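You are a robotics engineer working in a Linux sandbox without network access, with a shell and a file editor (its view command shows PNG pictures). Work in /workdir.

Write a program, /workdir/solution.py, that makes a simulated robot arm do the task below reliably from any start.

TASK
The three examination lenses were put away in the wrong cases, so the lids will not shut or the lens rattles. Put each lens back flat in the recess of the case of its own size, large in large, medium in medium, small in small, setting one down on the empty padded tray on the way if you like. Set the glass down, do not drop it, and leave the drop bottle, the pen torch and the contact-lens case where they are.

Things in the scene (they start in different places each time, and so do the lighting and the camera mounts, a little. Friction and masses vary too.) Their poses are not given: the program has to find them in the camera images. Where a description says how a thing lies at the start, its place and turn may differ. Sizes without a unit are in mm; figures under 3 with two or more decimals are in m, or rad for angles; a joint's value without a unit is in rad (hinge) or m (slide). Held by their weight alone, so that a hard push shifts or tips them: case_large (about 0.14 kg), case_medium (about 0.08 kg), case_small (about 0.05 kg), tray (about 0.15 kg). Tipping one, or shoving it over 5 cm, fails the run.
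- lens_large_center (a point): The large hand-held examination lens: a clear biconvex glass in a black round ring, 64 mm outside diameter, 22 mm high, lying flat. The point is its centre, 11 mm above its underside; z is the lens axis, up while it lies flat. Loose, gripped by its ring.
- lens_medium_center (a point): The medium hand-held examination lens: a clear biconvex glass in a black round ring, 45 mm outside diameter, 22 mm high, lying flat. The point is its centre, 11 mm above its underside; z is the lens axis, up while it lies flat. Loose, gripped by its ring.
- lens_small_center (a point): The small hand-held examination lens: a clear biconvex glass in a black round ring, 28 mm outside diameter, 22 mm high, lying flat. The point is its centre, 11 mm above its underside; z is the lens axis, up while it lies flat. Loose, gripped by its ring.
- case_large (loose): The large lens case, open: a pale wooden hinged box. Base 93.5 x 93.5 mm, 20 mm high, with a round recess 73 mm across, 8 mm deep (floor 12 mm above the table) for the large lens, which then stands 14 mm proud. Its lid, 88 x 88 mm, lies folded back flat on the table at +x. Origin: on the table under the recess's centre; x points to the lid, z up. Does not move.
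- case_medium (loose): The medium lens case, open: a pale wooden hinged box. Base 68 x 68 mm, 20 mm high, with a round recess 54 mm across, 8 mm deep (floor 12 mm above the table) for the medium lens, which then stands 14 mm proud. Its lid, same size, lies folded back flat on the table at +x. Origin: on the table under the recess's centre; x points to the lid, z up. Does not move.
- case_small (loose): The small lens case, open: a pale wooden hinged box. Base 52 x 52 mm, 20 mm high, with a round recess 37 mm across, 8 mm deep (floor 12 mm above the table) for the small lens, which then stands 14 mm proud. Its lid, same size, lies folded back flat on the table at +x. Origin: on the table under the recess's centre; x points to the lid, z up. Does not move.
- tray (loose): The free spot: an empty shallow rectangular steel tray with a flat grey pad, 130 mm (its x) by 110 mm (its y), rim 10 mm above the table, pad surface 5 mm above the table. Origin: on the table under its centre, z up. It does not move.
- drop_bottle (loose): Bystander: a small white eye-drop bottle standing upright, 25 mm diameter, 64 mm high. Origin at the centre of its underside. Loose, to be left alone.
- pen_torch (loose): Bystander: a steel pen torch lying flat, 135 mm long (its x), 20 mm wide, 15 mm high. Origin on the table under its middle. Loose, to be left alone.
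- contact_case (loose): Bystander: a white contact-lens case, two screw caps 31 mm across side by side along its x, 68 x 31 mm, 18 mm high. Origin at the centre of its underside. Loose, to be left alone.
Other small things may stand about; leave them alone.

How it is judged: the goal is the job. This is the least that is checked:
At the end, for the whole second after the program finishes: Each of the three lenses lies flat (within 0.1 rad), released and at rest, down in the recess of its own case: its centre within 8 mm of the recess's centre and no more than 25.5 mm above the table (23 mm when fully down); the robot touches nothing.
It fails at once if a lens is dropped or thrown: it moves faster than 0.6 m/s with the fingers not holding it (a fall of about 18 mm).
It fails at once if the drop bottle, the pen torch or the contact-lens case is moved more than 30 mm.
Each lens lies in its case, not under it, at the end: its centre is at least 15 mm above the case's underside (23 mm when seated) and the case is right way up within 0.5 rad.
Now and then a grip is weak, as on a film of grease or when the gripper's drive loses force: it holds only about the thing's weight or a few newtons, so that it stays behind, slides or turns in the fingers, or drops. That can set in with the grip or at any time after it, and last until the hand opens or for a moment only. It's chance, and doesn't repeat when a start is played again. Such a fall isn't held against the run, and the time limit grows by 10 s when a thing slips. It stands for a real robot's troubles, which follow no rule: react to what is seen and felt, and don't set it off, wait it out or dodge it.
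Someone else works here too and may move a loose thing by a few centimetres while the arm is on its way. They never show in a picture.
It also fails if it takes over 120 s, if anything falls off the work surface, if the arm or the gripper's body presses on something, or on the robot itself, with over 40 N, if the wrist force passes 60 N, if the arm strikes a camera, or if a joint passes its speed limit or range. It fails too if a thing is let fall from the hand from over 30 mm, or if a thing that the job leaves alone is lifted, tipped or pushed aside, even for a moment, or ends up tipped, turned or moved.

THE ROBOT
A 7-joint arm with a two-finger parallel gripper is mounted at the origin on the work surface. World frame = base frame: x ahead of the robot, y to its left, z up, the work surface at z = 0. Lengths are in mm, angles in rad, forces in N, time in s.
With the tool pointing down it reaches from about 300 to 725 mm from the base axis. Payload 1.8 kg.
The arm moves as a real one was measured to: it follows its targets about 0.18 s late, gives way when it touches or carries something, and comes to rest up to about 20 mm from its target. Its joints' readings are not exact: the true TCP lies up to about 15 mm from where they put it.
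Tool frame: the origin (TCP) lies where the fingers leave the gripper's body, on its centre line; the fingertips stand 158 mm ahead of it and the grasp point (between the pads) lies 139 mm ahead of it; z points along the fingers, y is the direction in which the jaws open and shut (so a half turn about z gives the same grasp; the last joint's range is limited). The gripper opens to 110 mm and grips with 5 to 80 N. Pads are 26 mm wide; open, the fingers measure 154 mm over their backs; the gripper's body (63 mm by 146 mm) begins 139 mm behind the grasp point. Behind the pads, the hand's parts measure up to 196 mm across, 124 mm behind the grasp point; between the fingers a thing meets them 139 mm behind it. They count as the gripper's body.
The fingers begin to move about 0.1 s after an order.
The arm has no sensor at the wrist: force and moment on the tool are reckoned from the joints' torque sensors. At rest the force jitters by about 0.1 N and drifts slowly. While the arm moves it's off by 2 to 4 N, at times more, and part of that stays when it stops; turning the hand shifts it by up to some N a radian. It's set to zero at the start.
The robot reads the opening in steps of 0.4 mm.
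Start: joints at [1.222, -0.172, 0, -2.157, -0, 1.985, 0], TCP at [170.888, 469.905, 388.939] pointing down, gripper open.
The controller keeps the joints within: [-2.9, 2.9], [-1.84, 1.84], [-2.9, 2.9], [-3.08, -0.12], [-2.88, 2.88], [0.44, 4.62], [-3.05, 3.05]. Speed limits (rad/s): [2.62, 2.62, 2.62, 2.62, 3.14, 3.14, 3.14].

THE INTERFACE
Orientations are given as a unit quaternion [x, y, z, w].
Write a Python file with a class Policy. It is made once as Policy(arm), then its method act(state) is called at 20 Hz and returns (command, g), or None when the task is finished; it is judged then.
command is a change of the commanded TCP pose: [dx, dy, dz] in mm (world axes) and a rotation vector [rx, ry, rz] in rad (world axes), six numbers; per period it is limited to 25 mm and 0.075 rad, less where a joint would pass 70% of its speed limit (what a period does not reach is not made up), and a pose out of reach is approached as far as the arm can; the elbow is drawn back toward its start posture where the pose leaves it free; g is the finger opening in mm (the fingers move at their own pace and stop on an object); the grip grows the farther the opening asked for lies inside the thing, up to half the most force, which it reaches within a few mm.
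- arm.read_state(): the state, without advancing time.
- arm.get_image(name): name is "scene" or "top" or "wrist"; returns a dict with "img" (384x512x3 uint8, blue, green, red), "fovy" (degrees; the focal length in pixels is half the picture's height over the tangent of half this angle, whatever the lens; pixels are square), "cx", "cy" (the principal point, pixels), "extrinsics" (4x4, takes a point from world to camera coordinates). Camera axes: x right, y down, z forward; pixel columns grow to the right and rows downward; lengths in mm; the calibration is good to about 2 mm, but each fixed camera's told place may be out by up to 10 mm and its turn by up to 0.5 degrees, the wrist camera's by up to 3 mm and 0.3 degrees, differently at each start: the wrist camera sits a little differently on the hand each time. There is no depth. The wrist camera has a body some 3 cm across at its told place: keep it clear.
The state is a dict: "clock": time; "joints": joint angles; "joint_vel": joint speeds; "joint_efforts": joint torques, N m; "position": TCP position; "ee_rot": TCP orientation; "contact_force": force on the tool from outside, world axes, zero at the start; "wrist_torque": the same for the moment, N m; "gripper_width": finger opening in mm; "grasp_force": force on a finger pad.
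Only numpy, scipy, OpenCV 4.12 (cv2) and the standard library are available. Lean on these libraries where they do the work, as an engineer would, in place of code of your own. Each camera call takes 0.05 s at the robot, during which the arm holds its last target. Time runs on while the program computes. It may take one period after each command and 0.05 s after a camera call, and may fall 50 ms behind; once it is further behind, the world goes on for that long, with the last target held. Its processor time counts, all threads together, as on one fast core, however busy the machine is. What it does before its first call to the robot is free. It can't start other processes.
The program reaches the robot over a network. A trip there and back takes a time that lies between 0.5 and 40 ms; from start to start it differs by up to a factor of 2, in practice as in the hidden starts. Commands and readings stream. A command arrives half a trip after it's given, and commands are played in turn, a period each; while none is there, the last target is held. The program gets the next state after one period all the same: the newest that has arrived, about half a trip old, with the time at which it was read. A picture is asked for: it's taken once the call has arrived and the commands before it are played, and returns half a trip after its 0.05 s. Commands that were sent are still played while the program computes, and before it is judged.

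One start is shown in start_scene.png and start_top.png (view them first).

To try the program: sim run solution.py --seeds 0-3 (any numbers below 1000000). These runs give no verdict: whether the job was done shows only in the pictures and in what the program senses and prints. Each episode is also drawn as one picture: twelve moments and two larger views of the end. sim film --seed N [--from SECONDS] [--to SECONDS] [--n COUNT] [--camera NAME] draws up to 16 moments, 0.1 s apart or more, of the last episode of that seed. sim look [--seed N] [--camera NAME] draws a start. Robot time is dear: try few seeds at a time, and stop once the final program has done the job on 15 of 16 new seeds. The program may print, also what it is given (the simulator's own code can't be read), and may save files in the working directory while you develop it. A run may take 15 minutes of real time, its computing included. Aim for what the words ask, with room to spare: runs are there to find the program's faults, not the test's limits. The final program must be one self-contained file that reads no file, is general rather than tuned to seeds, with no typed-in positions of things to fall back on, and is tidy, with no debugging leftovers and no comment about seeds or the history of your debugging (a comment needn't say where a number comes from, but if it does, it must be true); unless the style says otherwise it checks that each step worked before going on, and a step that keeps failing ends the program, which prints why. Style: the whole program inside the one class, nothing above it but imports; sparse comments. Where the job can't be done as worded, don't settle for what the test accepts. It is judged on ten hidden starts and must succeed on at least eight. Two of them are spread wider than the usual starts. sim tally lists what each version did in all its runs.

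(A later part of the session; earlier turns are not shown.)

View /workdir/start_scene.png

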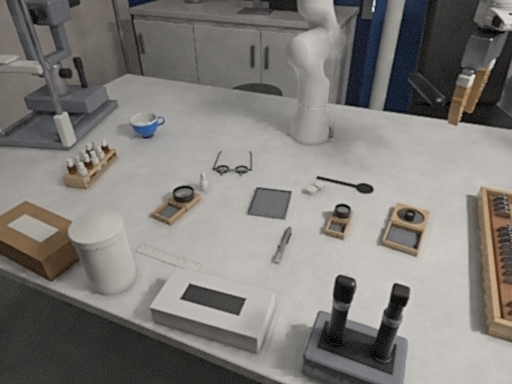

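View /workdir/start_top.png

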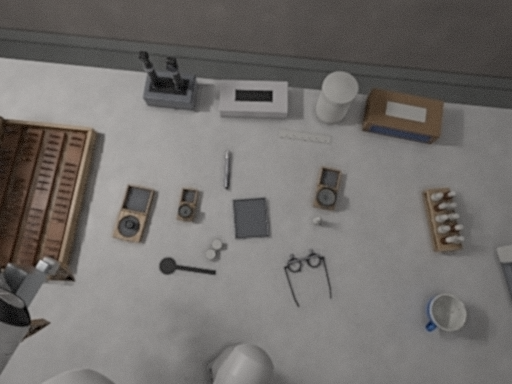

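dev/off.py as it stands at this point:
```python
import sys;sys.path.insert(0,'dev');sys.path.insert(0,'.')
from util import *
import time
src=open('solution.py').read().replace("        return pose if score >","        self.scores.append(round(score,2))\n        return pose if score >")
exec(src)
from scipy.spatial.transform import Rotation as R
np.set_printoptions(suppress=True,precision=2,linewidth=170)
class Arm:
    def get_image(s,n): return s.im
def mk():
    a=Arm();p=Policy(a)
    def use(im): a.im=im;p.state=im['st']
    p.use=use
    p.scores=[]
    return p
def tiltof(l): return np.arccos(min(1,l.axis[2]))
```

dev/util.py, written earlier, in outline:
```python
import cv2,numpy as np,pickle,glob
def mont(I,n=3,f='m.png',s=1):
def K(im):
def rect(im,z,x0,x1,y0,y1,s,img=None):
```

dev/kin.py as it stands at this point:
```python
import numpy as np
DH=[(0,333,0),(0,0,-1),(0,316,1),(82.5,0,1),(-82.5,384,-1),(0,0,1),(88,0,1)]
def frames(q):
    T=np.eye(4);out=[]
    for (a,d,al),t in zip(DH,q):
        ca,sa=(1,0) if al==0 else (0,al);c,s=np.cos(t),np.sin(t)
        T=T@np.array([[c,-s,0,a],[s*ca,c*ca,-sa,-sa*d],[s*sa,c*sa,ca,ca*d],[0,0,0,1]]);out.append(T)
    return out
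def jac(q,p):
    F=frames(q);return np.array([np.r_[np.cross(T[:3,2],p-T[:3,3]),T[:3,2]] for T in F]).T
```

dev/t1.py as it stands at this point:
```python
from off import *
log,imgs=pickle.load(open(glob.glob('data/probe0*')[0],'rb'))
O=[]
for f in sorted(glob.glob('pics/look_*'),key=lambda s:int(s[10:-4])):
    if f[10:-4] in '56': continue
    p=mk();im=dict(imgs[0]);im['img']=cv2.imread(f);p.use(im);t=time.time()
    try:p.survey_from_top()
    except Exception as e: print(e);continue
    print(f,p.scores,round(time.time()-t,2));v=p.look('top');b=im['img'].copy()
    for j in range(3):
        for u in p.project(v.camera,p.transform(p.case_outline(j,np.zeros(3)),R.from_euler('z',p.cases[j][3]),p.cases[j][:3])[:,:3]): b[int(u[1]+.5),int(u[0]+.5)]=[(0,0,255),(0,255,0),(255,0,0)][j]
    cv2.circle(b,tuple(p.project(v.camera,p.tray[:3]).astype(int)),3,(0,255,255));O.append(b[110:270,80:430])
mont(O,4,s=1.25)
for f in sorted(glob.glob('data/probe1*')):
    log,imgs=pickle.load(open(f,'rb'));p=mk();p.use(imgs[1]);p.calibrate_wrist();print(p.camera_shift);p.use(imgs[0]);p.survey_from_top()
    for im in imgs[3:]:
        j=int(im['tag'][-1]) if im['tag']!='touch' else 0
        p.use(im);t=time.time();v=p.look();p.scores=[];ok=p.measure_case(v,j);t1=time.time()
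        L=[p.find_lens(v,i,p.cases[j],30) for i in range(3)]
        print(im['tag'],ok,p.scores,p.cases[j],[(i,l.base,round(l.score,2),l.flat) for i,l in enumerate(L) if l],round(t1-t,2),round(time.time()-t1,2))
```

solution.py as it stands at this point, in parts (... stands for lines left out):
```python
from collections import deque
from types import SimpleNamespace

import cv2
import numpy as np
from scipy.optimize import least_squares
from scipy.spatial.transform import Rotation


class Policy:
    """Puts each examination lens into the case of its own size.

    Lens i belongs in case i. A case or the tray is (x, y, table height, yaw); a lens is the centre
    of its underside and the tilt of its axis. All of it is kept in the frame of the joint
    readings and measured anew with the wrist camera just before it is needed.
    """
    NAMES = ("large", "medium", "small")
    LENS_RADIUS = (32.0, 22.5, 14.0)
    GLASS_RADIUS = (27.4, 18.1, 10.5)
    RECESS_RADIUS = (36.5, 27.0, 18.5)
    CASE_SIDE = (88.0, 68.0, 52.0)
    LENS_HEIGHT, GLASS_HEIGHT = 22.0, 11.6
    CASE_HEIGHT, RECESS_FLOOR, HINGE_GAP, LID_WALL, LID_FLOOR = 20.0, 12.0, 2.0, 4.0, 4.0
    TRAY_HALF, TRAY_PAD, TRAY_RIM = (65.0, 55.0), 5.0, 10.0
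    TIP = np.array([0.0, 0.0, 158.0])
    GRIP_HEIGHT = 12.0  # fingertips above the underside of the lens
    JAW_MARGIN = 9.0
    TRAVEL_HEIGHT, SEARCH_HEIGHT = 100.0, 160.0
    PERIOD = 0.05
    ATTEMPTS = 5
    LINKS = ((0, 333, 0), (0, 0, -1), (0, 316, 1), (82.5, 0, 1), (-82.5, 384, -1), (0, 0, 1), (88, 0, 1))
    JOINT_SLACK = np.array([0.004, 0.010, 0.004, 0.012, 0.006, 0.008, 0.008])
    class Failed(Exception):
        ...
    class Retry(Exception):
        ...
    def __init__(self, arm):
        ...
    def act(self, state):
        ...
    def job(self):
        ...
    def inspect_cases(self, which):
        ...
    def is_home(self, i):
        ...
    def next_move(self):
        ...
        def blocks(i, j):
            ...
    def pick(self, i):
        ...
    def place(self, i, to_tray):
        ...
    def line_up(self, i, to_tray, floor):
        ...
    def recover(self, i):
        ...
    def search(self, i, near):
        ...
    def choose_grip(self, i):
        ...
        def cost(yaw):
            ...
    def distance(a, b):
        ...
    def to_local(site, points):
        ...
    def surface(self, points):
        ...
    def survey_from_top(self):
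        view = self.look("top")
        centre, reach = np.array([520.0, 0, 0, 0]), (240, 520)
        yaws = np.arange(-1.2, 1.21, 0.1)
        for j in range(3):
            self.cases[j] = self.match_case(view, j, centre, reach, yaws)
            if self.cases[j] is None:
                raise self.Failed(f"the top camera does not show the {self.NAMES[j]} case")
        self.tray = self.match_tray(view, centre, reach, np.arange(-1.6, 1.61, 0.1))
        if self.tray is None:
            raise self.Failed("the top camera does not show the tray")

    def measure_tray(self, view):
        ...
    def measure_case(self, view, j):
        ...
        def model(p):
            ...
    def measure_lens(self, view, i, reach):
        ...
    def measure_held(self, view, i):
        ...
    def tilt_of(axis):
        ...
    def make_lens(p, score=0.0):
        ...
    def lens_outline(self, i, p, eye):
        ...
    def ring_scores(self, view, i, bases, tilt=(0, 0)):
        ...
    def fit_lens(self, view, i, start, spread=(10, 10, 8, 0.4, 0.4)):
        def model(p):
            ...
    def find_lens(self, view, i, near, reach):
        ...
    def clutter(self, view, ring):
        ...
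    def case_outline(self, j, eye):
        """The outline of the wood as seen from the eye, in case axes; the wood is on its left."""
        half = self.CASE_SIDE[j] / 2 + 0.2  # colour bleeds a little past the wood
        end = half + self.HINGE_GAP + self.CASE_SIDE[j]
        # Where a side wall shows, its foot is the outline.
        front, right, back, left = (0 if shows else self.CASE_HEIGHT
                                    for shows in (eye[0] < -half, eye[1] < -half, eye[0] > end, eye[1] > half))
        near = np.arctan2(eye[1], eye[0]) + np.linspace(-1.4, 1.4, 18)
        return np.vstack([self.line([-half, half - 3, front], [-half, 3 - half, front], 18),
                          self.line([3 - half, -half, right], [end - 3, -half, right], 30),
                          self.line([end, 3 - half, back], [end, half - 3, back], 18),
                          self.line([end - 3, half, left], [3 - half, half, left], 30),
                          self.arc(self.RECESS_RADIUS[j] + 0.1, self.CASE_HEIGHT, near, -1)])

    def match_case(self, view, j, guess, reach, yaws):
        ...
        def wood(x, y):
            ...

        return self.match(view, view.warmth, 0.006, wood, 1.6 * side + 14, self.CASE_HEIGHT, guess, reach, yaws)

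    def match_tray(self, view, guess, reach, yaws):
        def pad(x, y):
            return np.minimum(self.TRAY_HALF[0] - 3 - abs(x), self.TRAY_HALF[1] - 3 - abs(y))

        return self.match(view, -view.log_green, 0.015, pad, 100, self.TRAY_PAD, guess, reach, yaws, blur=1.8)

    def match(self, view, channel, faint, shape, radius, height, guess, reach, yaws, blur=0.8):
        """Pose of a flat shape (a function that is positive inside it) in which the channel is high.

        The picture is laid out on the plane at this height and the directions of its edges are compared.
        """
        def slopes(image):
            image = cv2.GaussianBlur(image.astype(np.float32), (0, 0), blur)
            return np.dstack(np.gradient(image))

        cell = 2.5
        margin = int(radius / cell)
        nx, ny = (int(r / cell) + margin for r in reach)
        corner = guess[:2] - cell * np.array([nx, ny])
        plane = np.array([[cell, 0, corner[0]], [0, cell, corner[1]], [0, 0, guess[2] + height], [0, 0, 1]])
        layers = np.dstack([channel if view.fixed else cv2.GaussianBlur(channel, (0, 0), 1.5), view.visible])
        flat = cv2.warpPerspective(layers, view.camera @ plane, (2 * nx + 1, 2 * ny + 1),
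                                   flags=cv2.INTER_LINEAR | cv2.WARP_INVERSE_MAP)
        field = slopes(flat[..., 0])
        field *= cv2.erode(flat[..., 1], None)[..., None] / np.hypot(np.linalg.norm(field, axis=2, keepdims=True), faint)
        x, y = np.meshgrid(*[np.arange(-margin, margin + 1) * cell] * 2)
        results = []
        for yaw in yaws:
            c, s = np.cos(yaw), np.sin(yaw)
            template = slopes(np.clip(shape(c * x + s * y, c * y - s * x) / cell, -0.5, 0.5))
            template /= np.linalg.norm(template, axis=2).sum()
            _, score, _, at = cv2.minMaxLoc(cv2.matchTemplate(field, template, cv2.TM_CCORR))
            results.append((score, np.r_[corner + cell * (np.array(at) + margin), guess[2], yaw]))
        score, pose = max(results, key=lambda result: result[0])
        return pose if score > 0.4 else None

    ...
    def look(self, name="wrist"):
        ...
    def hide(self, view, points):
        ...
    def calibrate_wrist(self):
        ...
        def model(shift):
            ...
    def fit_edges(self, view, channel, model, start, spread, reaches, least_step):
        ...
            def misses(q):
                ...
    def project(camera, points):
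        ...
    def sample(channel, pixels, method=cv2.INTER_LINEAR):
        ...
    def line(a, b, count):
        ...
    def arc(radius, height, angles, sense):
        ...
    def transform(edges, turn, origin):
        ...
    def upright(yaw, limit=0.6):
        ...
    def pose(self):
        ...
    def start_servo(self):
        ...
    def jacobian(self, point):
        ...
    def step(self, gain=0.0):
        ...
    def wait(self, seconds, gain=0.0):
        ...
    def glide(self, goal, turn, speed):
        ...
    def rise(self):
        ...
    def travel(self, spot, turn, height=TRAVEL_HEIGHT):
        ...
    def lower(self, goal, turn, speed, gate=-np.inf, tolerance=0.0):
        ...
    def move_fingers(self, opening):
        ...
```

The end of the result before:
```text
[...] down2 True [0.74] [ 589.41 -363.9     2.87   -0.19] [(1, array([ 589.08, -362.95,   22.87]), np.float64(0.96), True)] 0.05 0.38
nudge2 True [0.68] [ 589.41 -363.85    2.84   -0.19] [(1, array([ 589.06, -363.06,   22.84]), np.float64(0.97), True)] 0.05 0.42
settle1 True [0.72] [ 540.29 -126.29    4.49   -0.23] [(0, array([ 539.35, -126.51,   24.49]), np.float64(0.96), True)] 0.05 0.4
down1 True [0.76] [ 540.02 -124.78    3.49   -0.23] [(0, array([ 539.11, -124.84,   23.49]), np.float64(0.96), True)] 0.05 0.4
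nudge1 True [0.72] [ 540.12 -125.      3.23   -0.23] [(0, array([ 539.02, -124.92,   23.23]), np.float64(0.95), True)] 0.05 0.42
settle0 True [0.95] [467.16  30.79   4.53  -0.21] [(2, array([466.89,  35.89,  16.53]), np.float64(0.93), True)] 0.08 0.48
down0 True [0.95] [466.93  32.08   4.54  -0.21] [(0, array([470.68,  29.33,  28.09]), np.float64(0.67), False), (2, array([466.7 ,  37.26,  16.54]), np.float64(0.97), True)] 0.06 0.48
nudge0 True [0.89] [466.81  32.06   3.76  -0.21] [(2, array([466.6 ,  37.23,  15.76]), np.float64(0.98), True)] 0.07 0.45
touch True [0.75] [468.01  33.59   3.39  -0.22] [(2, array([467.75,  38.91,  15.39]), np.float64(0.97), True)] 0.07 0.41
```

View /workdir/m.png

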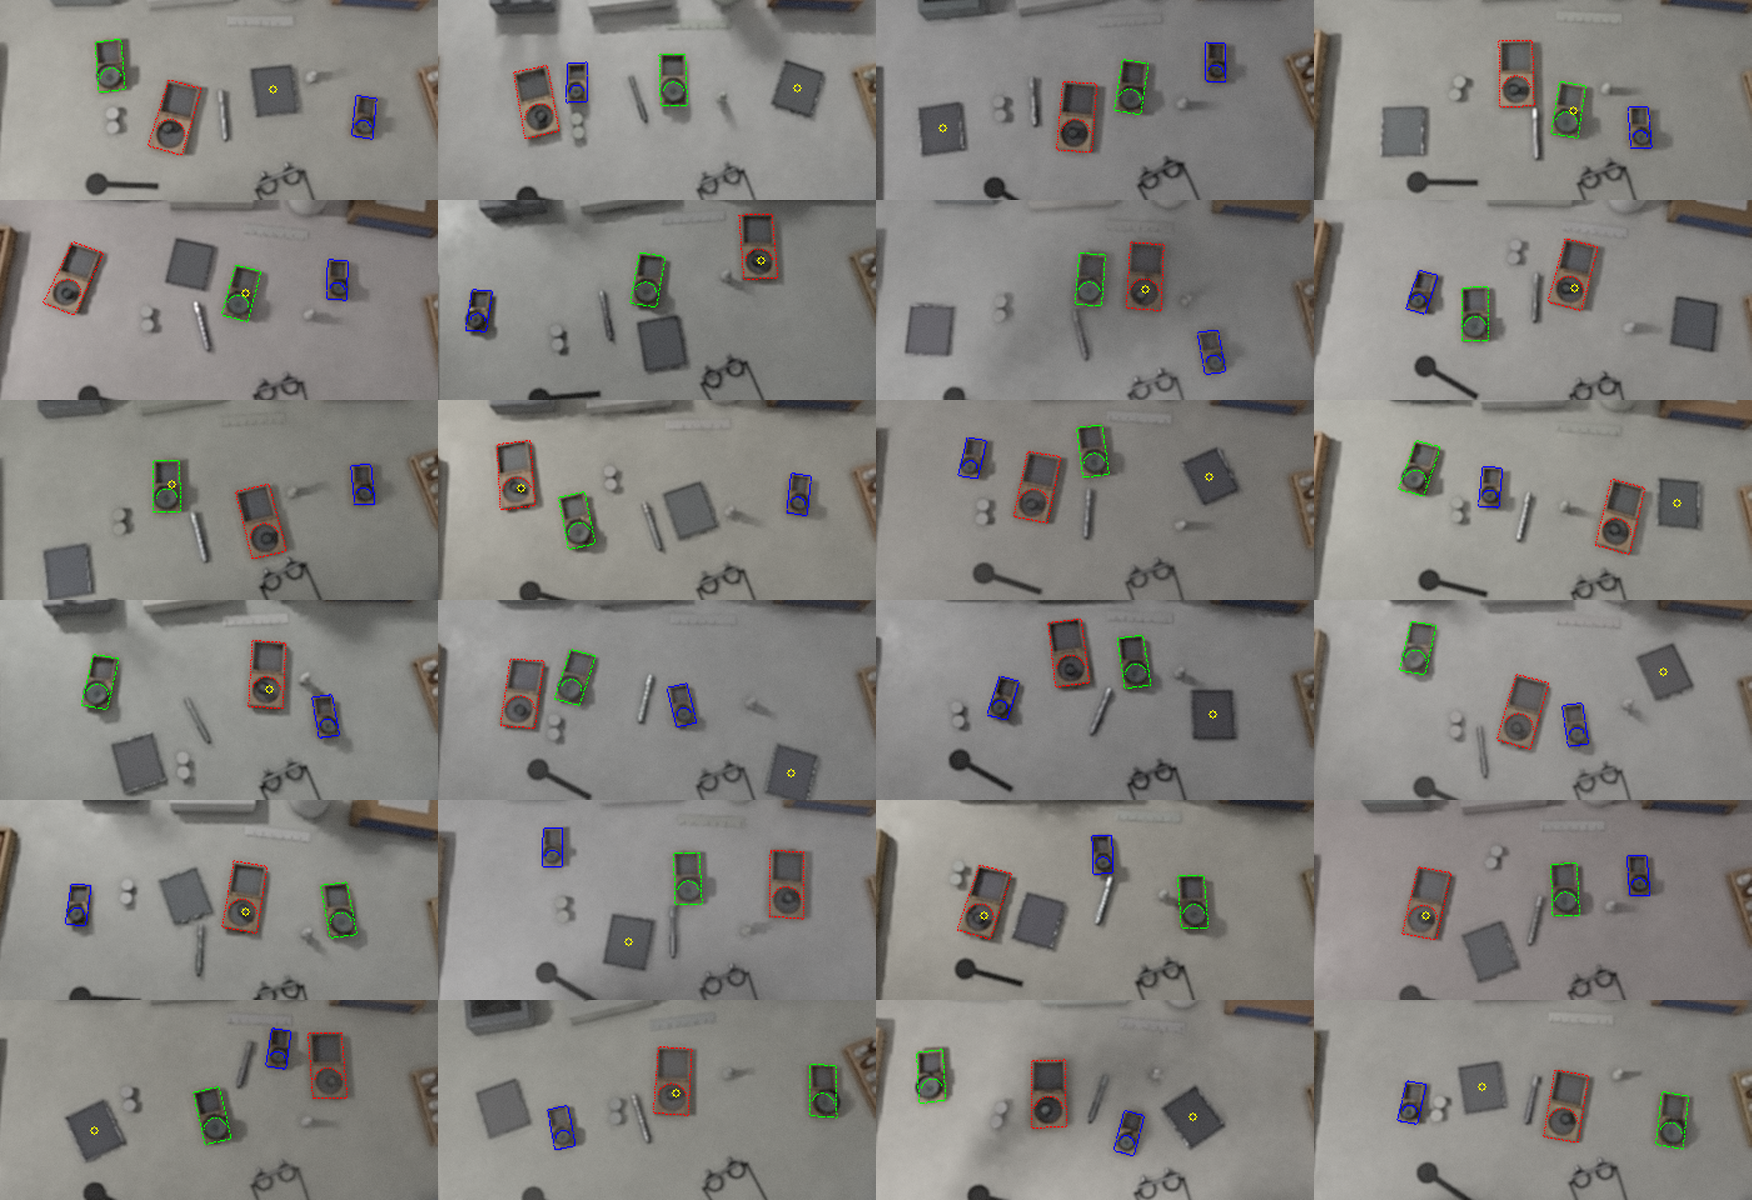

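```bash
cd /workdir; cat > dev/ed2.py <<'E'
s=open('solution.py').read()
s=s.replace('''        x, y = np.meshgrid(*[np.arange(-margin''','''        field = np.dstack([field, np.linalg.norm(field, axis=2)])
        x, y = np.meshgrid(*[np.arange(-margin''')
s=s.replace('''            template = slopes(np.clip(shape(c * x + s * y, c * y - s * x) / cell, -0.5, 0.5))
            template /= np.linalg.norm(template, axis=2).sum()
''','''            depth = shape(c * x + s * y, c * y - s * x)
            outline, plain = slopes(np.clip(depth / cell, -0.5, 0.5)), depth > 16
            template = np.dstack([outline / np.linalg.norm(outline, axis=2).sum(),
                                  -0.5 * plain / max(plain.sum(), 1)]).astype(np.float32)
''')
s=s.replace("and the directions of its edges are compared.","and the directions of its edges are compared;\n        edges deep inside the shape count against it.")
s=s.replace("self.RECESS_RADIUS[j] + 0.1, self.CASE","self.RECESS_RADIUS[j] + 0.5, self.CASE")
s=s.replace("np.arange(-1.6, 1.61, 0.1)","np.arange(-1.5, 1.51, 0.15)").replace("np.arange(-1.2, 1.21, 0.1)","np.arange(-1.2, 1.21, 0.12)")
open('solution.py','w').write(s)
E
python3 dev/ed2.py; python3 dev/t1.py | cut -c1-110
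cat > dev/wrap.py <<'E'
import sys
src=open('solution.py').read().replace("class Policy:","class Base:").replace("        return pose if score >","        self.note('match',round(score,2))\n        return pose if score >")
src+='''

import pickle,time
class Rec:
    def __init__(s,arm,p): s.arm=arm;s.p=p
    def get_image(s,n):
        im=s.arm.get_image(n);d=dict(im);d.update(name=n,st=s.p.state,tag=s.p.tag,held=s.p.held);s.p.imgs.append(d);return im
    def read_state(s): return s.arm.read_state()
class Policy(Base):
    def __init__(s,arm):
        s.imgs=[];s.log=[];s.notes=[];s.tag='';s.name='data/run_%d_%d'%(time.time(),time.time_ns()%1000003);s.saved=0
        super().__init__(Rec(arm,s))
    def note(s,*a):
        s.notes.append('%.2f #%d '%(s.state['clock'],len(s.imgs)-1)+' '.join(str(np.round(x,2)) if isinstance(x,(np.ndarray,float)) else str(x) for x in a))
    def save(s):
        with open(s.name+'.pkl','ab') as f: pickle.dump((s.log,s.imgs[s.saved:],s.notes),f)
        s.log=[];s.notes=[];s.saved=len(s.imgs)
    def act(s,st):
        if s.state is None: print(s.name)
        try: r=super().act(st)
        except Exception:
            s.save();raise
        if r is None or len(s.log)>=10: s.save()
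        return r
    def step(s,gain=0.0):
        tip,turn=s.pose()
        s.log.append(dict(t=s.state['clock'],goal=s.goal,tip=tip,er=(s.turn*turn.inv()).as_rotvec(),tr=s.trim,f=s.state['contact_force'],tag=s.tag,w=s.state['gripper_width'],gf=s.state['grasp_force'],q=s.state['joints']))
        return super().step(gain)
    def lower(s,goal,turn,speed,**k):
        s.tag='low%d'%speed
        r=yield from super().lower(goal,turn,speed,**k)
        if speed<50: s.note('LOWER','held',s.held,'touch',r,'err',s.pose()[0]-goal-[0,0,14*(s.held is not None)])
        s.tag='';return r
    def travel(s,*a,**k):
        s.tag='trav';yield from super().travel(*a,**k);s.tag=''
    def move_fingers(s,o):
        s.tag='fing';yield from super().move_fingers(o);s.tag='';s.note('fingers',o,s.state['gripper_width'],s.state['grasp_force'])
    def measure_case(s,v,j):
        r=super().measure_case(v,j);s.note('case',j,r,s.cases[j]);return r
    def measure_tray(s,v):
        r=super().measure_tray(v);s.note('tray',r,s.tray);return r
    def measure_held(s,v,i):
        r=super().measure_held(v,i);s.note('HELD',i,r[0],r[1],'free',v.turn.inv().apply(s.last.base-v.position)-s.TIP,v.turn.inv().apply(s.last.axis),float(s.last.score));return r
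    def fit_lens(s,*a,**k):
        s.last=super().fit_lens(*a,**k);return s.last
    def find_lens(s,v,i,*a):
        l=super().find_lens(v,i,*a)
        if l: s.note('LENS',i,l.base,l.axis,l.flat,float(l.score),'from home',l.base-s.cases[i][:3])
        return l
    def calibrate_wrist(s):
        super().calibrate_wrist();s.note('CAL',s.camera_shift)
'''
if len(sys.argv)>1: src+=open(sys.argv[1]).read()
open('dev/logged.py','w').write(src)
E
cat >> dev/util.py <<'E'
def load(f):
    L,I,N=[],[],[]
    with open(f if f.endswith('pkl') else f+'.pkl','rb') as h:
        while 1:
            try:a,b,c=pickle.load(h)
            except EOFError:break
            L+=a;I+=b;N+=c
    return L,I,N
def runs(): return sorted(glob.glob('/workdir/data/run_*'))
def trace(L,t0=0,t1=999,f='m2.png'):
    L=[l for l in L if t0<=l['t']<=t1];g=lambda k:np.array([l[k] for l in L])
    plot(g('t'),[np.c_[(g('goal')-g('tip'))],np.c_[g('tip')[:,2]-60,g('w')-60,g('gf')-60],g('er'),g('f')],[10,60,.03,15],f,list(g('tag')))
E
```

View /workdir/m.png

```text
pics/look_1.png [0.86, 0.73, 0.75, 0.64] 1.46
pics/look_2.png [0.84, 0.72, 0.74, 0.6] 1.57
pics/look_3.png [0.85, 0.76, 0.73, 0.64] 1.62
pics/look_4.png [0.85, 0.78, 0.79, 0.5] 1.66
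pics/look_7.png [0.85, 0.73, 0.71, 0.63] 1.84
pics/look_8.png [0.83, 0.73, 0.73, 0.48] 1.82
pics/look_9.png [0.84, 0.74, 0.77, 0.53] 1.86
pics/look_10.png [0.85, 0.77, 0.77, 0.59] 1.67
pics/look_11.png [0.84, 0.74, 0.73, 0.54] 1.65
pics/look_12.png [0.85, 0.75, 0.71, 0.56] 1.74
pics/look_13.png [0.87, 0.74, 0.72, 0.69] 1.85
pics/look_14.png [0.81, 0.73, 0.77, 0.73] 1.83
pics/look_15.png [0.87, 0.72, 0.75, 0.47] 1.68
pics/look_16.png [0.85, 0.73, 0.77, 0.79] 1.66
pics/look_17.png [0.85, 0.71, 0.74, 0.65] 2.01
pics/look_18.png [0.76, 0.68, 0.74, 0.7] 1.87
pics/look_19.png [0.83, 0.74, 0.7, 0.63] 1.83
pics/look_20.png [0.88, 0.74, 0.71, 0.56] 1.85
pics/look_21.png [0.83, 0.72, 0.72, 0.65] 1.72
pics/look_22.png [0.86, 0.73, 0.74, 0.58] 1.75
pics/look_23.png [0.82, 0.74, 0.72, 0.76] 1.77
pics/look_24.png [0.79, 0.68, 0.71, 0.61] 1.84
pics/look_25.png [0.84, 0.68, 0.75, 0.75] 1.63
pics/look_26.png [0.85, 0.72, 0.75, 0.7] 1.68
[ 0.49 -2.15 -1.14]
settle2 True [0.79] [587.62 185.11   4.42   0.01] [(1, array([586.84, 186.31,  24.42]), np.float64(0.97), True
down2 True [0.76] [586.72 186.16   2.42   0.02] [(1, array([585.58, 187.46,  22.42]), np.float64(0.98), True)]
nudge2 True [0.66] [586.67 186.2    2.3    0.01] [(1, array([585.61, 187.43,  22.3 ]), np.float64(0.96), True)
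settle1 True [0.79] [575.9  -68.75   3.86  -0.05] [(0, array([574.09, -68.82,  23.86]), np.float64(0.94), True
down1 True [0.76] [575.73 -67.51   2.89  -0.05] [(0, array([573.85, -67.5 ,  22.89]), np.float64(0.94), True)]
nudge1 True [0.76] [575.75 -67.61   2.47  -0.05] [(0, array([573.71, -67.61,  22.47]), np.float64(0.95), True)
settle0 True [0.86] [525.21 285.93   4.45   0.22] [(2, array([526.41, 280.91,  16.45]), np.float64(0.73), True
down0 True [0.75] [523.42 286.59   3.19   0.22] [(2, array([525.36, 281.69,  15.19]), np.float64(0.75), True)]
nudge0 True [0.76] [523.35 286.43   2.68   0.22] [(2, array([525.15, 281.6 ,  14.68]), np.float64(0.76), True)
touch True [0.7] [522.78 286.82   3.23   0.22] [(2, array([524.9 , 282.  ,  15.23]), np.float64(0.73), True)] 
[-0.16  0.35  0.28]
settle2 True [0.75] [ 589.06 -365.4     4.07   -0.18] [(1, array([ 588.91, -364.35,   24.07]), np.float64(0.95
down2 True [0.74] [ 589.41 -363.91    2.86   -0.19] [(1, array([ 589.08, -362.96,   22.86]), np.float64(0.97),
nudge2 True [0.68] [ 589.41 -363.86    2.77   -0.19] [(1, array([ 589.05, -363.  ,   22.77]), np.float64(0.98)
settle1 True [0.76] [ 540.28 -126.27    4.58   -0.23] [(0, array([ 539.42, -126.38,   24.58]), np.float64(0.96
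down1 True [0.76] [ 540.01 -124.78    3.55   -0.23] [(0, array([ 539.13, -124.84,   23.55]), np.float64(0.96),
nudge1 True [0.72] [ 540.12 -124.94    3.14   -0.23] [(0, array([ 538.98, -124.91,   23.14]), np.float64(0.95)
settle0 True [0.93] [467.18  30.81   4.56  -0.21] [(2, array([466.91,  35.91,  16.56]), np.float64(0.93), True
down0 True [0.95] [466.88  32.1    4.62  -0.21] [(0, array([471.17,  29.42,  29.06]), np.float64(0.64), False)
nudge0 True [0.89] [466.8   32.1    3.78  -0.21] [(0, array([471.18,  29.28,  27.46]), np.float64(0.66), False
touch True [0.75] [468.02  33.61   3.4   -0.22] [(2, array([467.75,  38.92,  15.4 ]), np.float64(0.97), True)]
```

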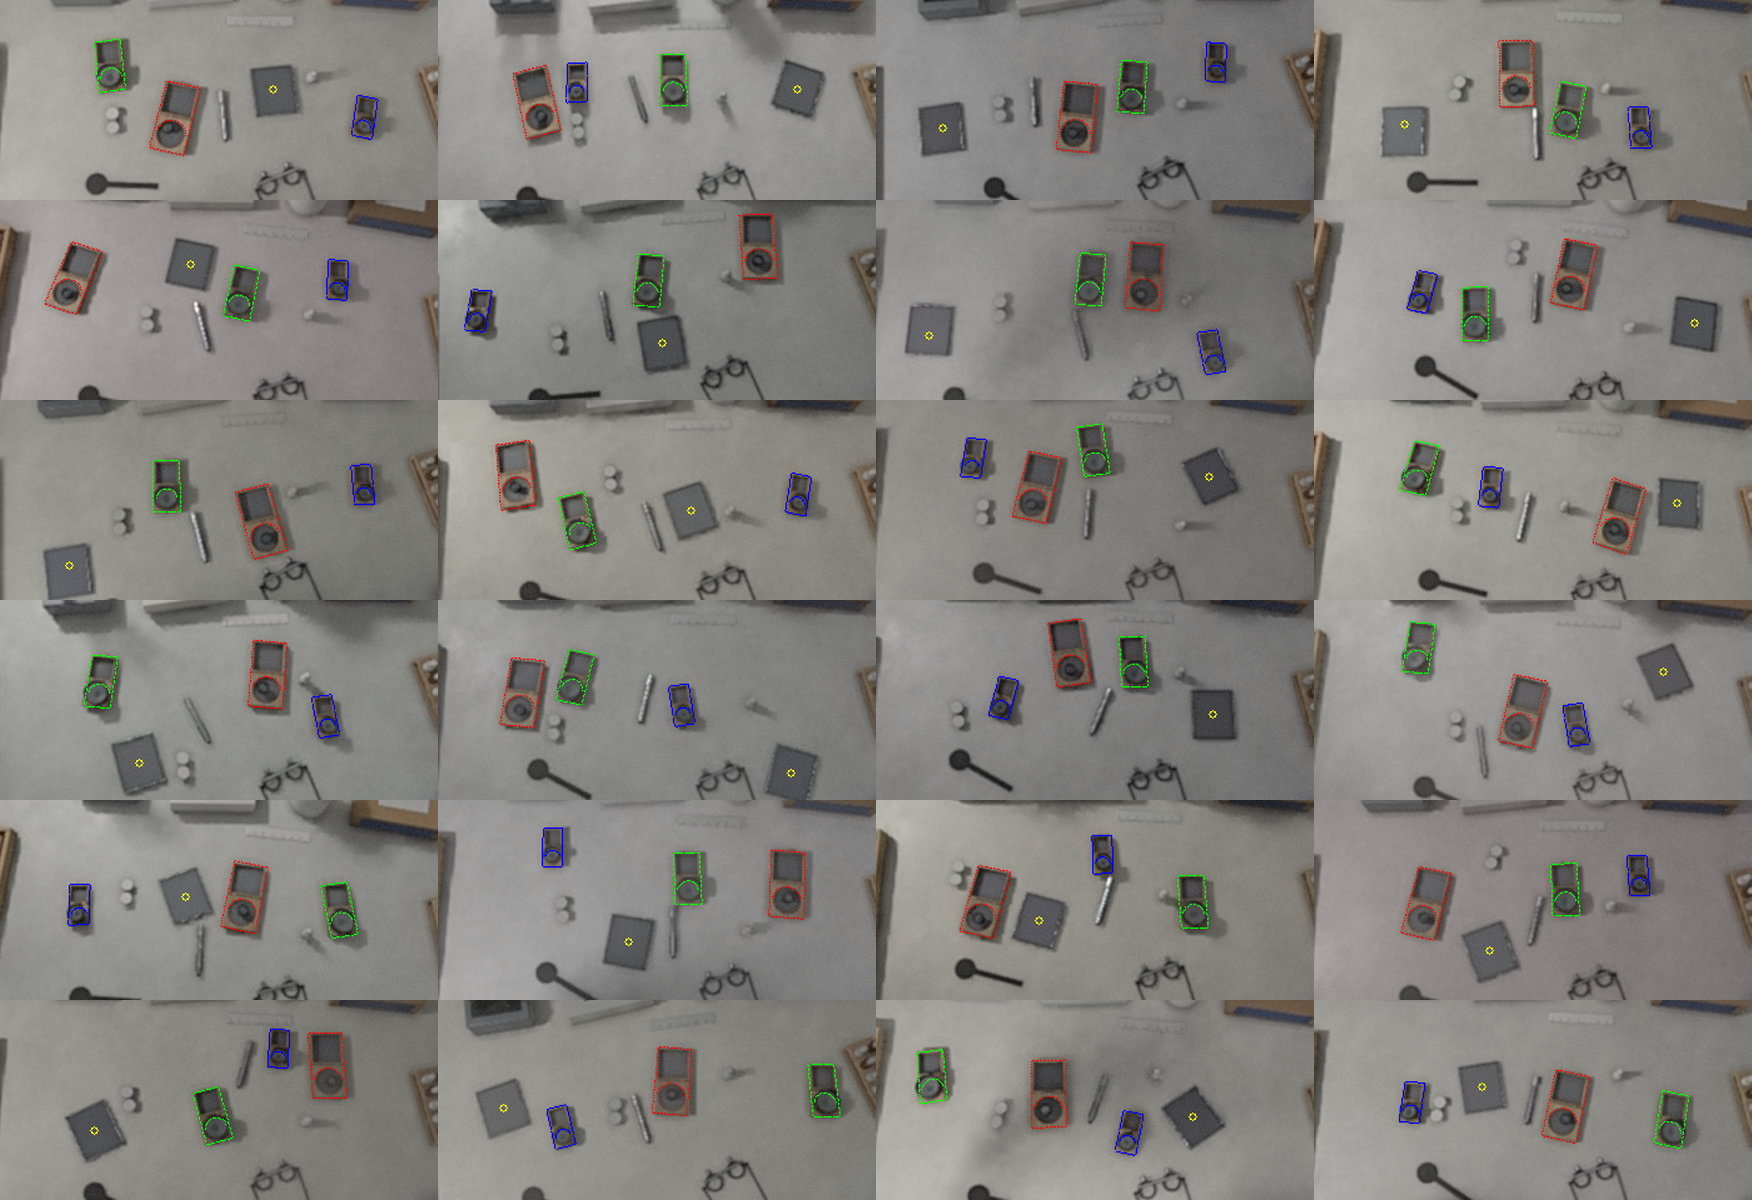

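```bash
cd /workdir; sed -i 's/        cell = 2.5$/        cell = 3.2 if view.fixed else 2.5/' solution.py; cat > dev/t2.py <<'E'
from off import *
log,imgs=pickle.load(open(glob.glob('data/probe0*')[0],'rb'))
F=[f for f in sorted(glob.glob('pics/look_*'),key=lambda s:int(s[10:-4])) if f[10:-4] not in '56']
for m,blur,faint in [(-3,1.8,.015),(0,1.8,.015),(2,1.8,.015),(2,1,.02),(2,2.5,.012),(4,1.8,.015)]:
  A=[];B=[]
  for f in F:
    p=mk();im=dict(imgs[0]);im['img']=cv2.imread(f);p.use(im);v=p.look('top')
    go=lambda:p.match(v,-v.log_green,faint,lambda x,y:np.minimum(65+m-abs(x),55+m-abs(y)),100,5,np.array([520.,0,0,0]),(240,520),np.arange(-1.5,1.51,.15),blur)
    t=go();A.append(p.scores[-1])
    if t is None: continue
    p.hide(v,t[:3]+np.array([[80,75,0],[-80,75,0],[80,-75,0],[-80,-75,0]]));go();B.append(p.scores[-1])
  print(m,blur,faint,np.sort(A)[[0,1,2,12]],np.sort(B)[-3:])
E
python3 dev/t2.py
```

```text
-3 1.8 0.015 [0.49 0.53 0.54 0.66] [0.38 0.39 0.4 ]
0 1.8 0.015 [0.63 0.65 0.67 0.73] [0.39 0.42 0.42]
2 1.8 0.015 [0.68 0.71 0.71 0.75] [0.37 0.42 0.43]
2 1 0.02 [0.72 0.73 0.74 0.76] [0.39 0.39 0.41]
2 2.5 0.012 [0.63 0.69 0.69 0.75] [0.41 0.42 0.44]
4 1.8 0.015 [0.68 0.71 0.71 0.74] [0.38 0.42 0.42]
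```

```bash
cd /workdir; sed -i 's/self.TRAY_HALF\[0\] - 3 - abs(x), self.TRAY_HALF\[1\] - 3 - abs(y))/self.TRAY_HALF[0] - abs(x), self.TRAY_HALF[1] - abs(y)) + 2/; s/-view.log_green, 0.015, pad, 100, self.TRAY_PAD, guess, reach, yaws, blur=1.8)/-view.log_green, 0.02, pad, 100, self.TRAY_PAD, guess, reach, yaws)/; s/guess, reach, yaws, blur=0.8):/guess, reach, yaws):/; s/(0, 0), blur)/(0, 0), 0.9)/' solution.py; python3 dev/t1.py | cut -c1-50 | head -24; python3 dev/wrap.py; sim run dev/logged.py --seeds 3; python3 -c "
import sys;sys.path.insert(0,'dev')
from util import *
L,I,N=load(runs()[-1]);print('\n'.join(N));trace(L,8,42)"
```

View /workdir/m2.png

```text
pics/look_1.png [0.9, 0.76, 0.78, 0.77] 1.11
pics/look_2.png [0.87, 0.76, 0.78, 0.75] 1.11
pics/look_3.png [0.89, 0.78, 0.73, 0.75] 1.1
pics/look_4.png [0.9, 0.81, 0.82, 0.74] 1.07
pics/look_7.png [0.88, 0.77, 0.72, 0.76] 1.01
pics/look_8.png [0.87, 0.77, 0.77, 0.76] 0.91
pics/look_9.png [0.87, 0.75, 0.8, 0.75] 0.92
pics/look_10.png [0.88, 0.79, 0.79, 0.76] 1.02
pics/look_11.png [0.88, 0.78, 0.76, 0.76] 1.07
pics/look_12.png [0.89, 0.78, 0.74, 0.8] 1.22
pics/look_13.png [0.9, 0.76, 0.75, 0.71] 1.08
pics/look_14.png [0.86, 0.75, 0.81, 0.74] 1.01
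pics/look_15.png [0.9, 0.75, 0.78, 0.73] 1.16
pics/look_16.png [0.88, 0.76, 0.79, 0.79] 1.06
pics/look_17.png [0.9, 0.75, 0.76, 0.76] 1.09
pics/look_18.png [0.81, 0.72, 0.79, 0.8] 1.22
pics/look_19.png [0.87, 0.77, 0.75, 0.77] 1.33
pics/look_20.png [0.92, 0.78, 0.75, 0.76] 1.23
pics/look_21.png [0.86, 0.75, 0.76, 0.78] 1.21
pics/look_22.png [0.9, 0.76, 0.78, 0.78] 1.28
pics/look_23.png [0.88, 0.77, 0.73, 0.79] 1.34
pics/look_24.png [0.84, 0.71, 0.76, 0.82] 1.43
pics/look_25.png [0.87, 0.71, 0.79, 0.76] 1.05
pics/look_26.png [0.89, 0.75, 0.78, 0.82] 1.08
seed 3: ran (56.1 s, 2.83 s of it while the program computed)
  peaks (forces smoothed over 0.04 s; joint_speed as a share of its limit): {'wrist_N': 6.78, 'joint_speed': 0.25}
  printed:
    data/run_1799215869_540877
    25.9 s, small lens: the fingers closed to 24.2 mm
    31.8 s, small lens: the fingers closed to 24.2 mm
    37.0 s, small lens: the fingers closed to 24.2 mm
    49.6 s, small lens: it did not go down into the recess
    54.2 s, small lens: the fingers closed to 18.1 mm
    Stopped: the small lens failed 5 times, last: the fingers closed to 18.1 mm
seed 3 drawn, picture: /workdir/pics/film_4_3.png
1 run
0.00 #1 CAL [ 1.76 -0.16 -2.09]
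0.00 #2 match 0.88
0.00 #2 match 0.77
0.00 #2 match 0.78
0.00 #2 match 0.69
3.62 #3 match 0.89
3.62 #3 case 0 True [5.5856e+02 4.4450e+01 4.7200e+00 3.0000e-02]
3.62 #3 LENS 2 [557.18  51.24  16.72] [0. 0. 1.] True 0.94 from home [123.58 323.24  16.72]
5.36 #4 match 0.8
5.36 #4 case 1 True [ 4.7234e+02 -8.5600e+01  4.3400e+00 -1.8000e-01]
5.36 #4 LENS 0 [472.1  -85.6   24.34] [0. 0. 1.] True 0.93 from home [ -86.46 -130.06   19.62]
7.13 #5 match 0.77
7.13 #5 case 2 True [ 434.41 -277.99    5.08    0.  ]
7.13 #5 LENS 1 [ 433.3  -278.19   25.08] [0. 0. 1.] True 0.93 from home [ -39.03 -192.59   20.74]
8.02 #6 match 0.8
8.02 #6 case 2 True [ 434.06 -278.17    4.54    0.  ]
8.02 #6 LENS 1 [ 433.01 -278.32   24.54] [0. 0. 1.] True 0.94 from home [ -39.33 -192.73   20.2 ]
8.95 #7 match 0.75
8.95 #7 case 2 True [ 434.12 -277.34    1.47   -0.  ]
8.95 #7 LENS 1 [ 432.24 -277.55   21.47] [0. 0. 1.] True 0.96 from home [ -40.1  -191.96   17.12]
10.75 #7 LOWER held None touch False err [-0.32  0.19 -2.22]
11.15 #7 fingers 35.0 41.58 40.0
14.95 #8 HELD 1 [-0.57  0.31  9.99] [ 0.  0. -1.] free [-0.36  0.36  9.46] [ 0.01 -0.01 -1.  ] 0.99
14.95 #8 match 0.41
14.95 #8 tray True [4.475e+02 3.385e+02 4.720e+00 1.000e-01]
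15.97 #9 HELD 1 [-0.62  0.24  9.99] [ 0.  0. -1.] free [-0.56  0.26  9.83] [ 0.02 -0.01 -1.  ] 0.97
15.97 #9 match 0.46
15.97 #9 tray True [447.5  343.5    4.72  -0.  ]
18.43 #9 LOWER held 1 touch True err [ 0.31 -0.44 -3.  ]
18.93 #9 fingers 63.0 63.13 0.0
20.08 #10 match 0.37
20.08 #10 tray False [447.5  343.5    4.72  -0.  ]
20.08 #10 LENS 1 [450.72 342.1    9.72] [0. 0. 1.] True 0.89 from home [-21.62 427.7    5.38]
22.07 #11 match 0.85
22.07 #11 case 0 True [5.587e+02 4.423e+01 4.900e+00 4.000e-02]
22.07 #11 LENS 2 [557.35  51.09  16.9 ] [0. 0. 1.] True 0.94 from home [123.23 328.43  15.43]
23.08 #12 match 0.71
23.08 #12 case 0 True [ 5.5544e+02  4.6960e+01 -4.5000e-01  2.0000e-02]
23.08 #12 LENS 2 [555.41  52.2   11.55] [0. 0. 1.] True 0.95 from home [121.29 329.53  10.08]
25.01 #12 LOWER held None touch False err [ 0.49  0.9  -0.22]
25.41 #12 fingers 18.0 24.19 40.0
25.91 #12 fingers 46.0 46.12 0.0
27.46 #13 match 0.79
27.46 #13 case 0 True [5.5876e+02 4.4490e+01 4.8400e+00 3.0000e-02]
27.46 #13 LENS 2 [557.42  51.55  16.84] [0. 0. 1.] True 0.94 from home [123.3  328.89  15.37]
28.52 #14 match 0.68
28.52 #14 case 0 True [5.5597e+02 4.7130e+01 4.3000e-01 1.0000e-02]
28.52 #14 LENS 2 [555.85  52.69  12.43] [0. 0. 1.] True 0.94 from home [121.73 330.03  10.96]
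30.85 #14 LOWER held None touch False err [-0.37 -0.3  -1.1 ]
31.25 #14 fingers 18.0 24.19 40.0
31.75 #14 fingers 46.0 46.12 0.0
33.30 #15 match 0.79
33.30 #15 case 0 True [5.588e+02 4.433e+01 4.440e+00 4.000e-02]
33.30 #15 LENS 2 [557.37  50.62  16.44] [0. 0. 1.] True 0.93 from home [123.24 327.96  14.97]
34.37 #16 match 0.71
34.37 #16 case 0 True [5.5573e+02 4.6990e+01 1.1000e-01 2.0000e-02]
34.37 #16 LENS 2 [555.79  51.76  12.11] [0. 0. 1.] True 0.94 from home [121.67 329.1   10.64]
36.15 #16 LOWER held None touch False err [ 1.31 -0.39  0.84]
36.55 #16 fingers 18.0 24.19 40.0
37.05 #16 fingers 46.0 46.12 0.0
38.55 #17 match 0.78
38.55 #17 case 0 True [5.5876e+02 4.4490e+01 4.6900e+00 3.0000e-02]
38.55 #17 LENS 2 [557.49  49.6   16.69] [0. 0. 1.] True 0.93 from home [123.37 326.94  15.23]
39.57 #18 match 0.68
39.57 #18 case 0 True [ 5.5584e+02  4.7080e+01 -1.3000e-01  2.0000e-02]
39.57 #18 LENS 2 [555.77  50.63  11.87] [0. 0. 1.] True 0.96 from home [121.65 327.97  10.41]
41.90 #18 LOWER held None touch False err [-0.38 -0.39 -0.88]
42.30 #18 fingers 18.0 24.57 39.99
45.10 #19 HELD 2 [-0.64 -0.3  10.66] [ 0.  0. -1.] free [0.83 0.05 6.86] [ 0.  0. -1.] 0.72
45.10 #19 match 0.72
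45.10 #19 case 2 True [ 434.1  -278.4     3.15    0.  ]
46.02 #20 HELD 2 [-0.64 -0.2  10.66] [ 0.  0. -1.] free [0.81 0.14 6.9 ] [-0. -0. -1.] 0.63
46.02 #20 match 0.63
46.02 #20 case 2 True [ 4.3415e+02 -2.7751e+02  1.7400e+00  1.0000e-02]
48.04 #20 LOWER held 2 touch True err [ 0.87 -0.   -2.21]
48.54 #20 fingers 46.0 46.12 2.29
49.64 #21 match 0.81
49.64 #21 case 2 True [ 4.3538e+02 -2.8571e+02  5.5100e+00  4.0000e-02]
49.64 #21 LENS 2 [ 440.88 -284.36   27.19] [-0.06 -0.01  1.  ] False 0.8 from home [ 5.5   1.34 21.68]
50.55 #22 match 0.88
50.55 #22 case 2 True [ 4.3509e+02 -2.8562e+02  4.5500e+00  4.0000e-02]
50.55 #22 LENS 2 [ 440.78 -284.7    27.3 ] [-0.07  0.01  1.  ] False 0.81 from home [ 5.69  0.92 22.74]
51.51 #23 match 0.83
51.51 #23 case 2 True [ 4.3557e+02 -2.8478e+02  4.5300e+00  4.0000e-02]
51.51 #23 LENS 2 [ 441.01 -283.61   26.25] [-0.07  0.    1.  ] False 0.77 from home [ 5.44  1.17 21.72]
53.18 #23 LOWER held None touch False err [ 0.06 -1.09  0.42]
53.68 #23 fingers 18.0 18.14 0.0
54.18 #23 fingers 46.0 46.12 0.0
```

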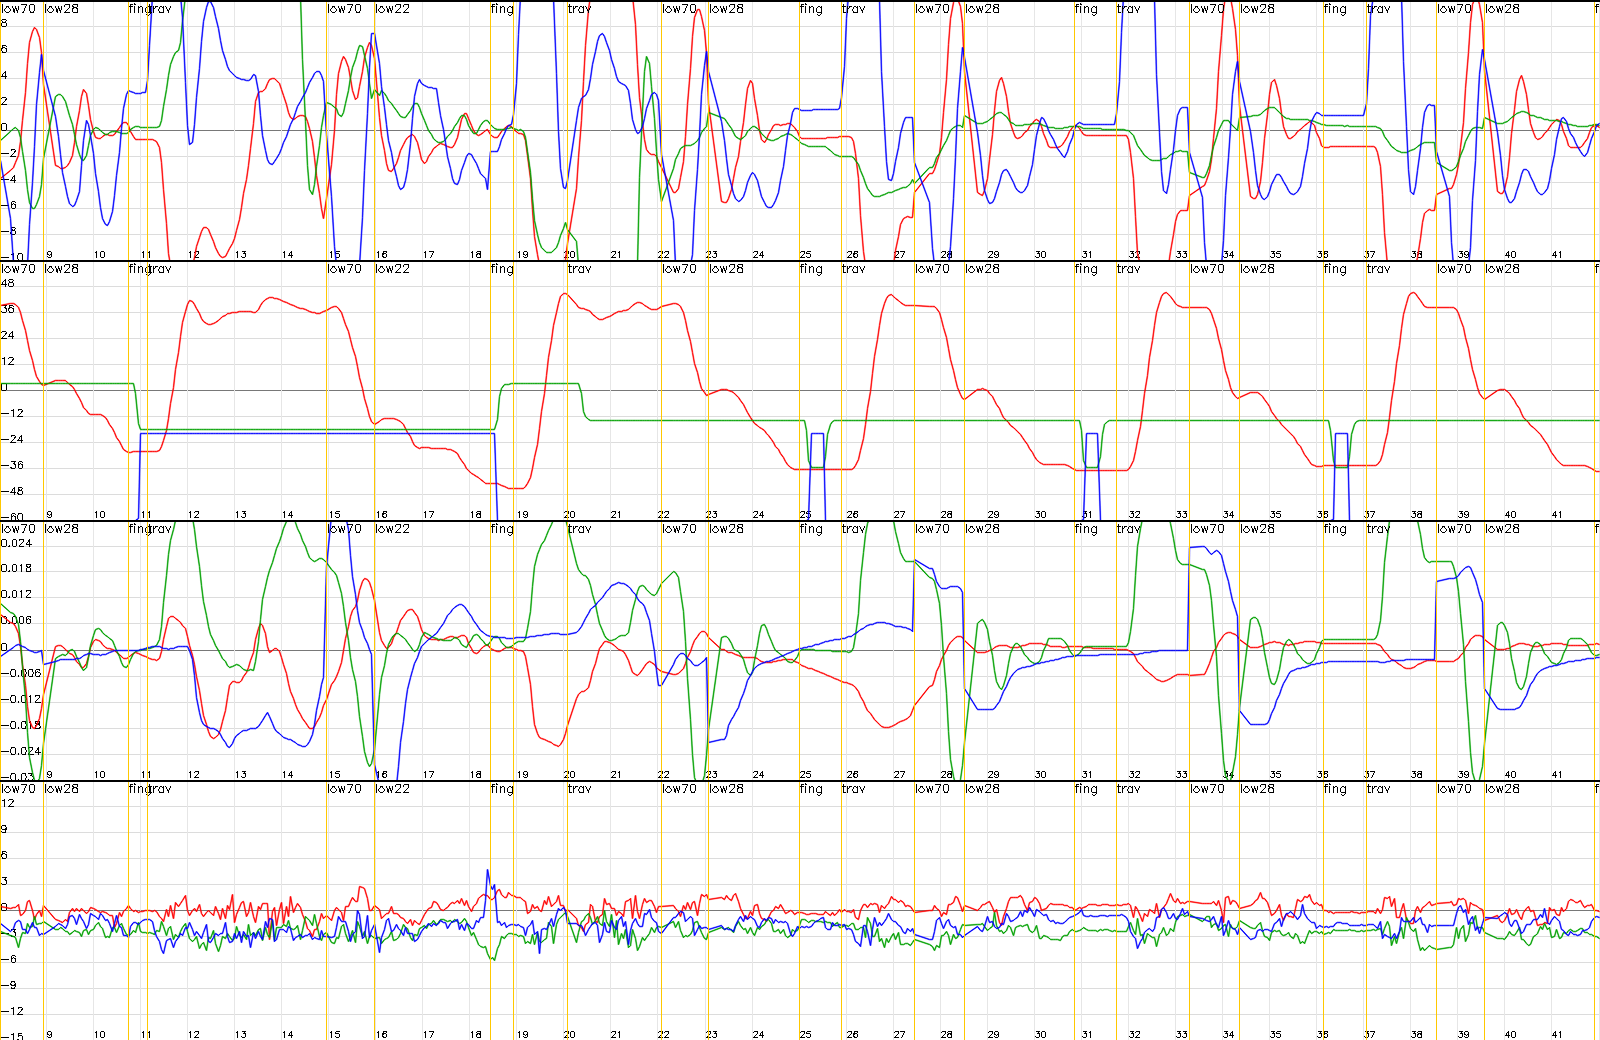

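```bash
cd /workdir; cat > dev/id.py <<'E'
from off import *
from kin import *
L,I,N=load(runs()[0])
mont([I[k]['img'] for k in (8,9,10,12,19,20,21,22,23)],3)
p=mk();t=np.array([l['t'] for l in L]);Q=np.array([l['q'] for l in L]);C=[]
for l in L:
    J=jac(l['q'],l['tip']);now=np.r_[l['goal']-l['tip'],l['er']];Ji=np.linalg.pinv(J)
    C.append(Ji@(now+l['tr']+J@(p.JOINT_SLACK*np.tanh(Ji@now/.008))))
C=np.array(C)+Q
tt=np.arange(t[0],t[-1],.05);idx=np.searchsorted(t,tt+1e-6)-1
Qi=np.array([np.interp(tt,t,Q[:,k]) for k in range(7)]).T;Ci=C[idx]
V=np.gradient(Qi,axis=0)/.05;A=np.gradient(V,axis=0)/.05
good=np.convolve(tt-t[idx]>.051,np.ones(7),'same')==0
np.set_printoptions(precision=4)
for lag in (1,2,3):
  D=np.roll(Ci,lag,0)-Qi
  for j in (1,3,5,6):
    m=good&(abs(V[:,j])>.015)&(abs(V).max(1)<.4)
    X=np.c_[np.sign(V[:,j]),V[:,j],A[:,1],A[:,3],np.ones(len(V))][m];x=np.linalg.lstsq(X,D[m,j],rcond=None)[0];print(lag,j+1,x,np.std(X@x-D[m,j]).round(4))
E
python3 dev/id.py
```

View /workdir/m.png

```text
1 2 [ 0.0172  0.1716  0.0269 -0.0068 -0.0138] 0.0088
1 4 [ 0.0033  0.2896  0.011   0.0186 -0.0043] 0.0135
1 6 [ 0.0279  0.157   0.0191 -0.0199 -0.0098] 0.0059
1 7 [0.0181 0.184  0.0034 0.0012 0.0045] 0.015
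2 2 [ 0.014   0.1561  0.0195 -0.0058 -0.0118] 0.0078
2 4 [ 0.0035  0.2426  0.0083  0.0102 -0.0045] 0.0125
2 6 [ 0.0259  0.1259  0.0138 -0.012  -0.0091] 0.0053
2 7 [ 0.0179  0.1444  0.0025 -0.0002  0.0041] 0.0106
3 2 [ 0.0113  0.1322  0.0126 -0.0051 -0.0102] 0.0073
3 4 [ 0.0033  0.1933  0.0054  0.0033 -0.0047] 0.012
3 6 [ 0.024   0.0889  0.0089 -0.0048 -0.0083] 0.0051
3 7 [ 0.0178  0.0981  0.0023 -0.0011  0.004 ] 0.0083
```

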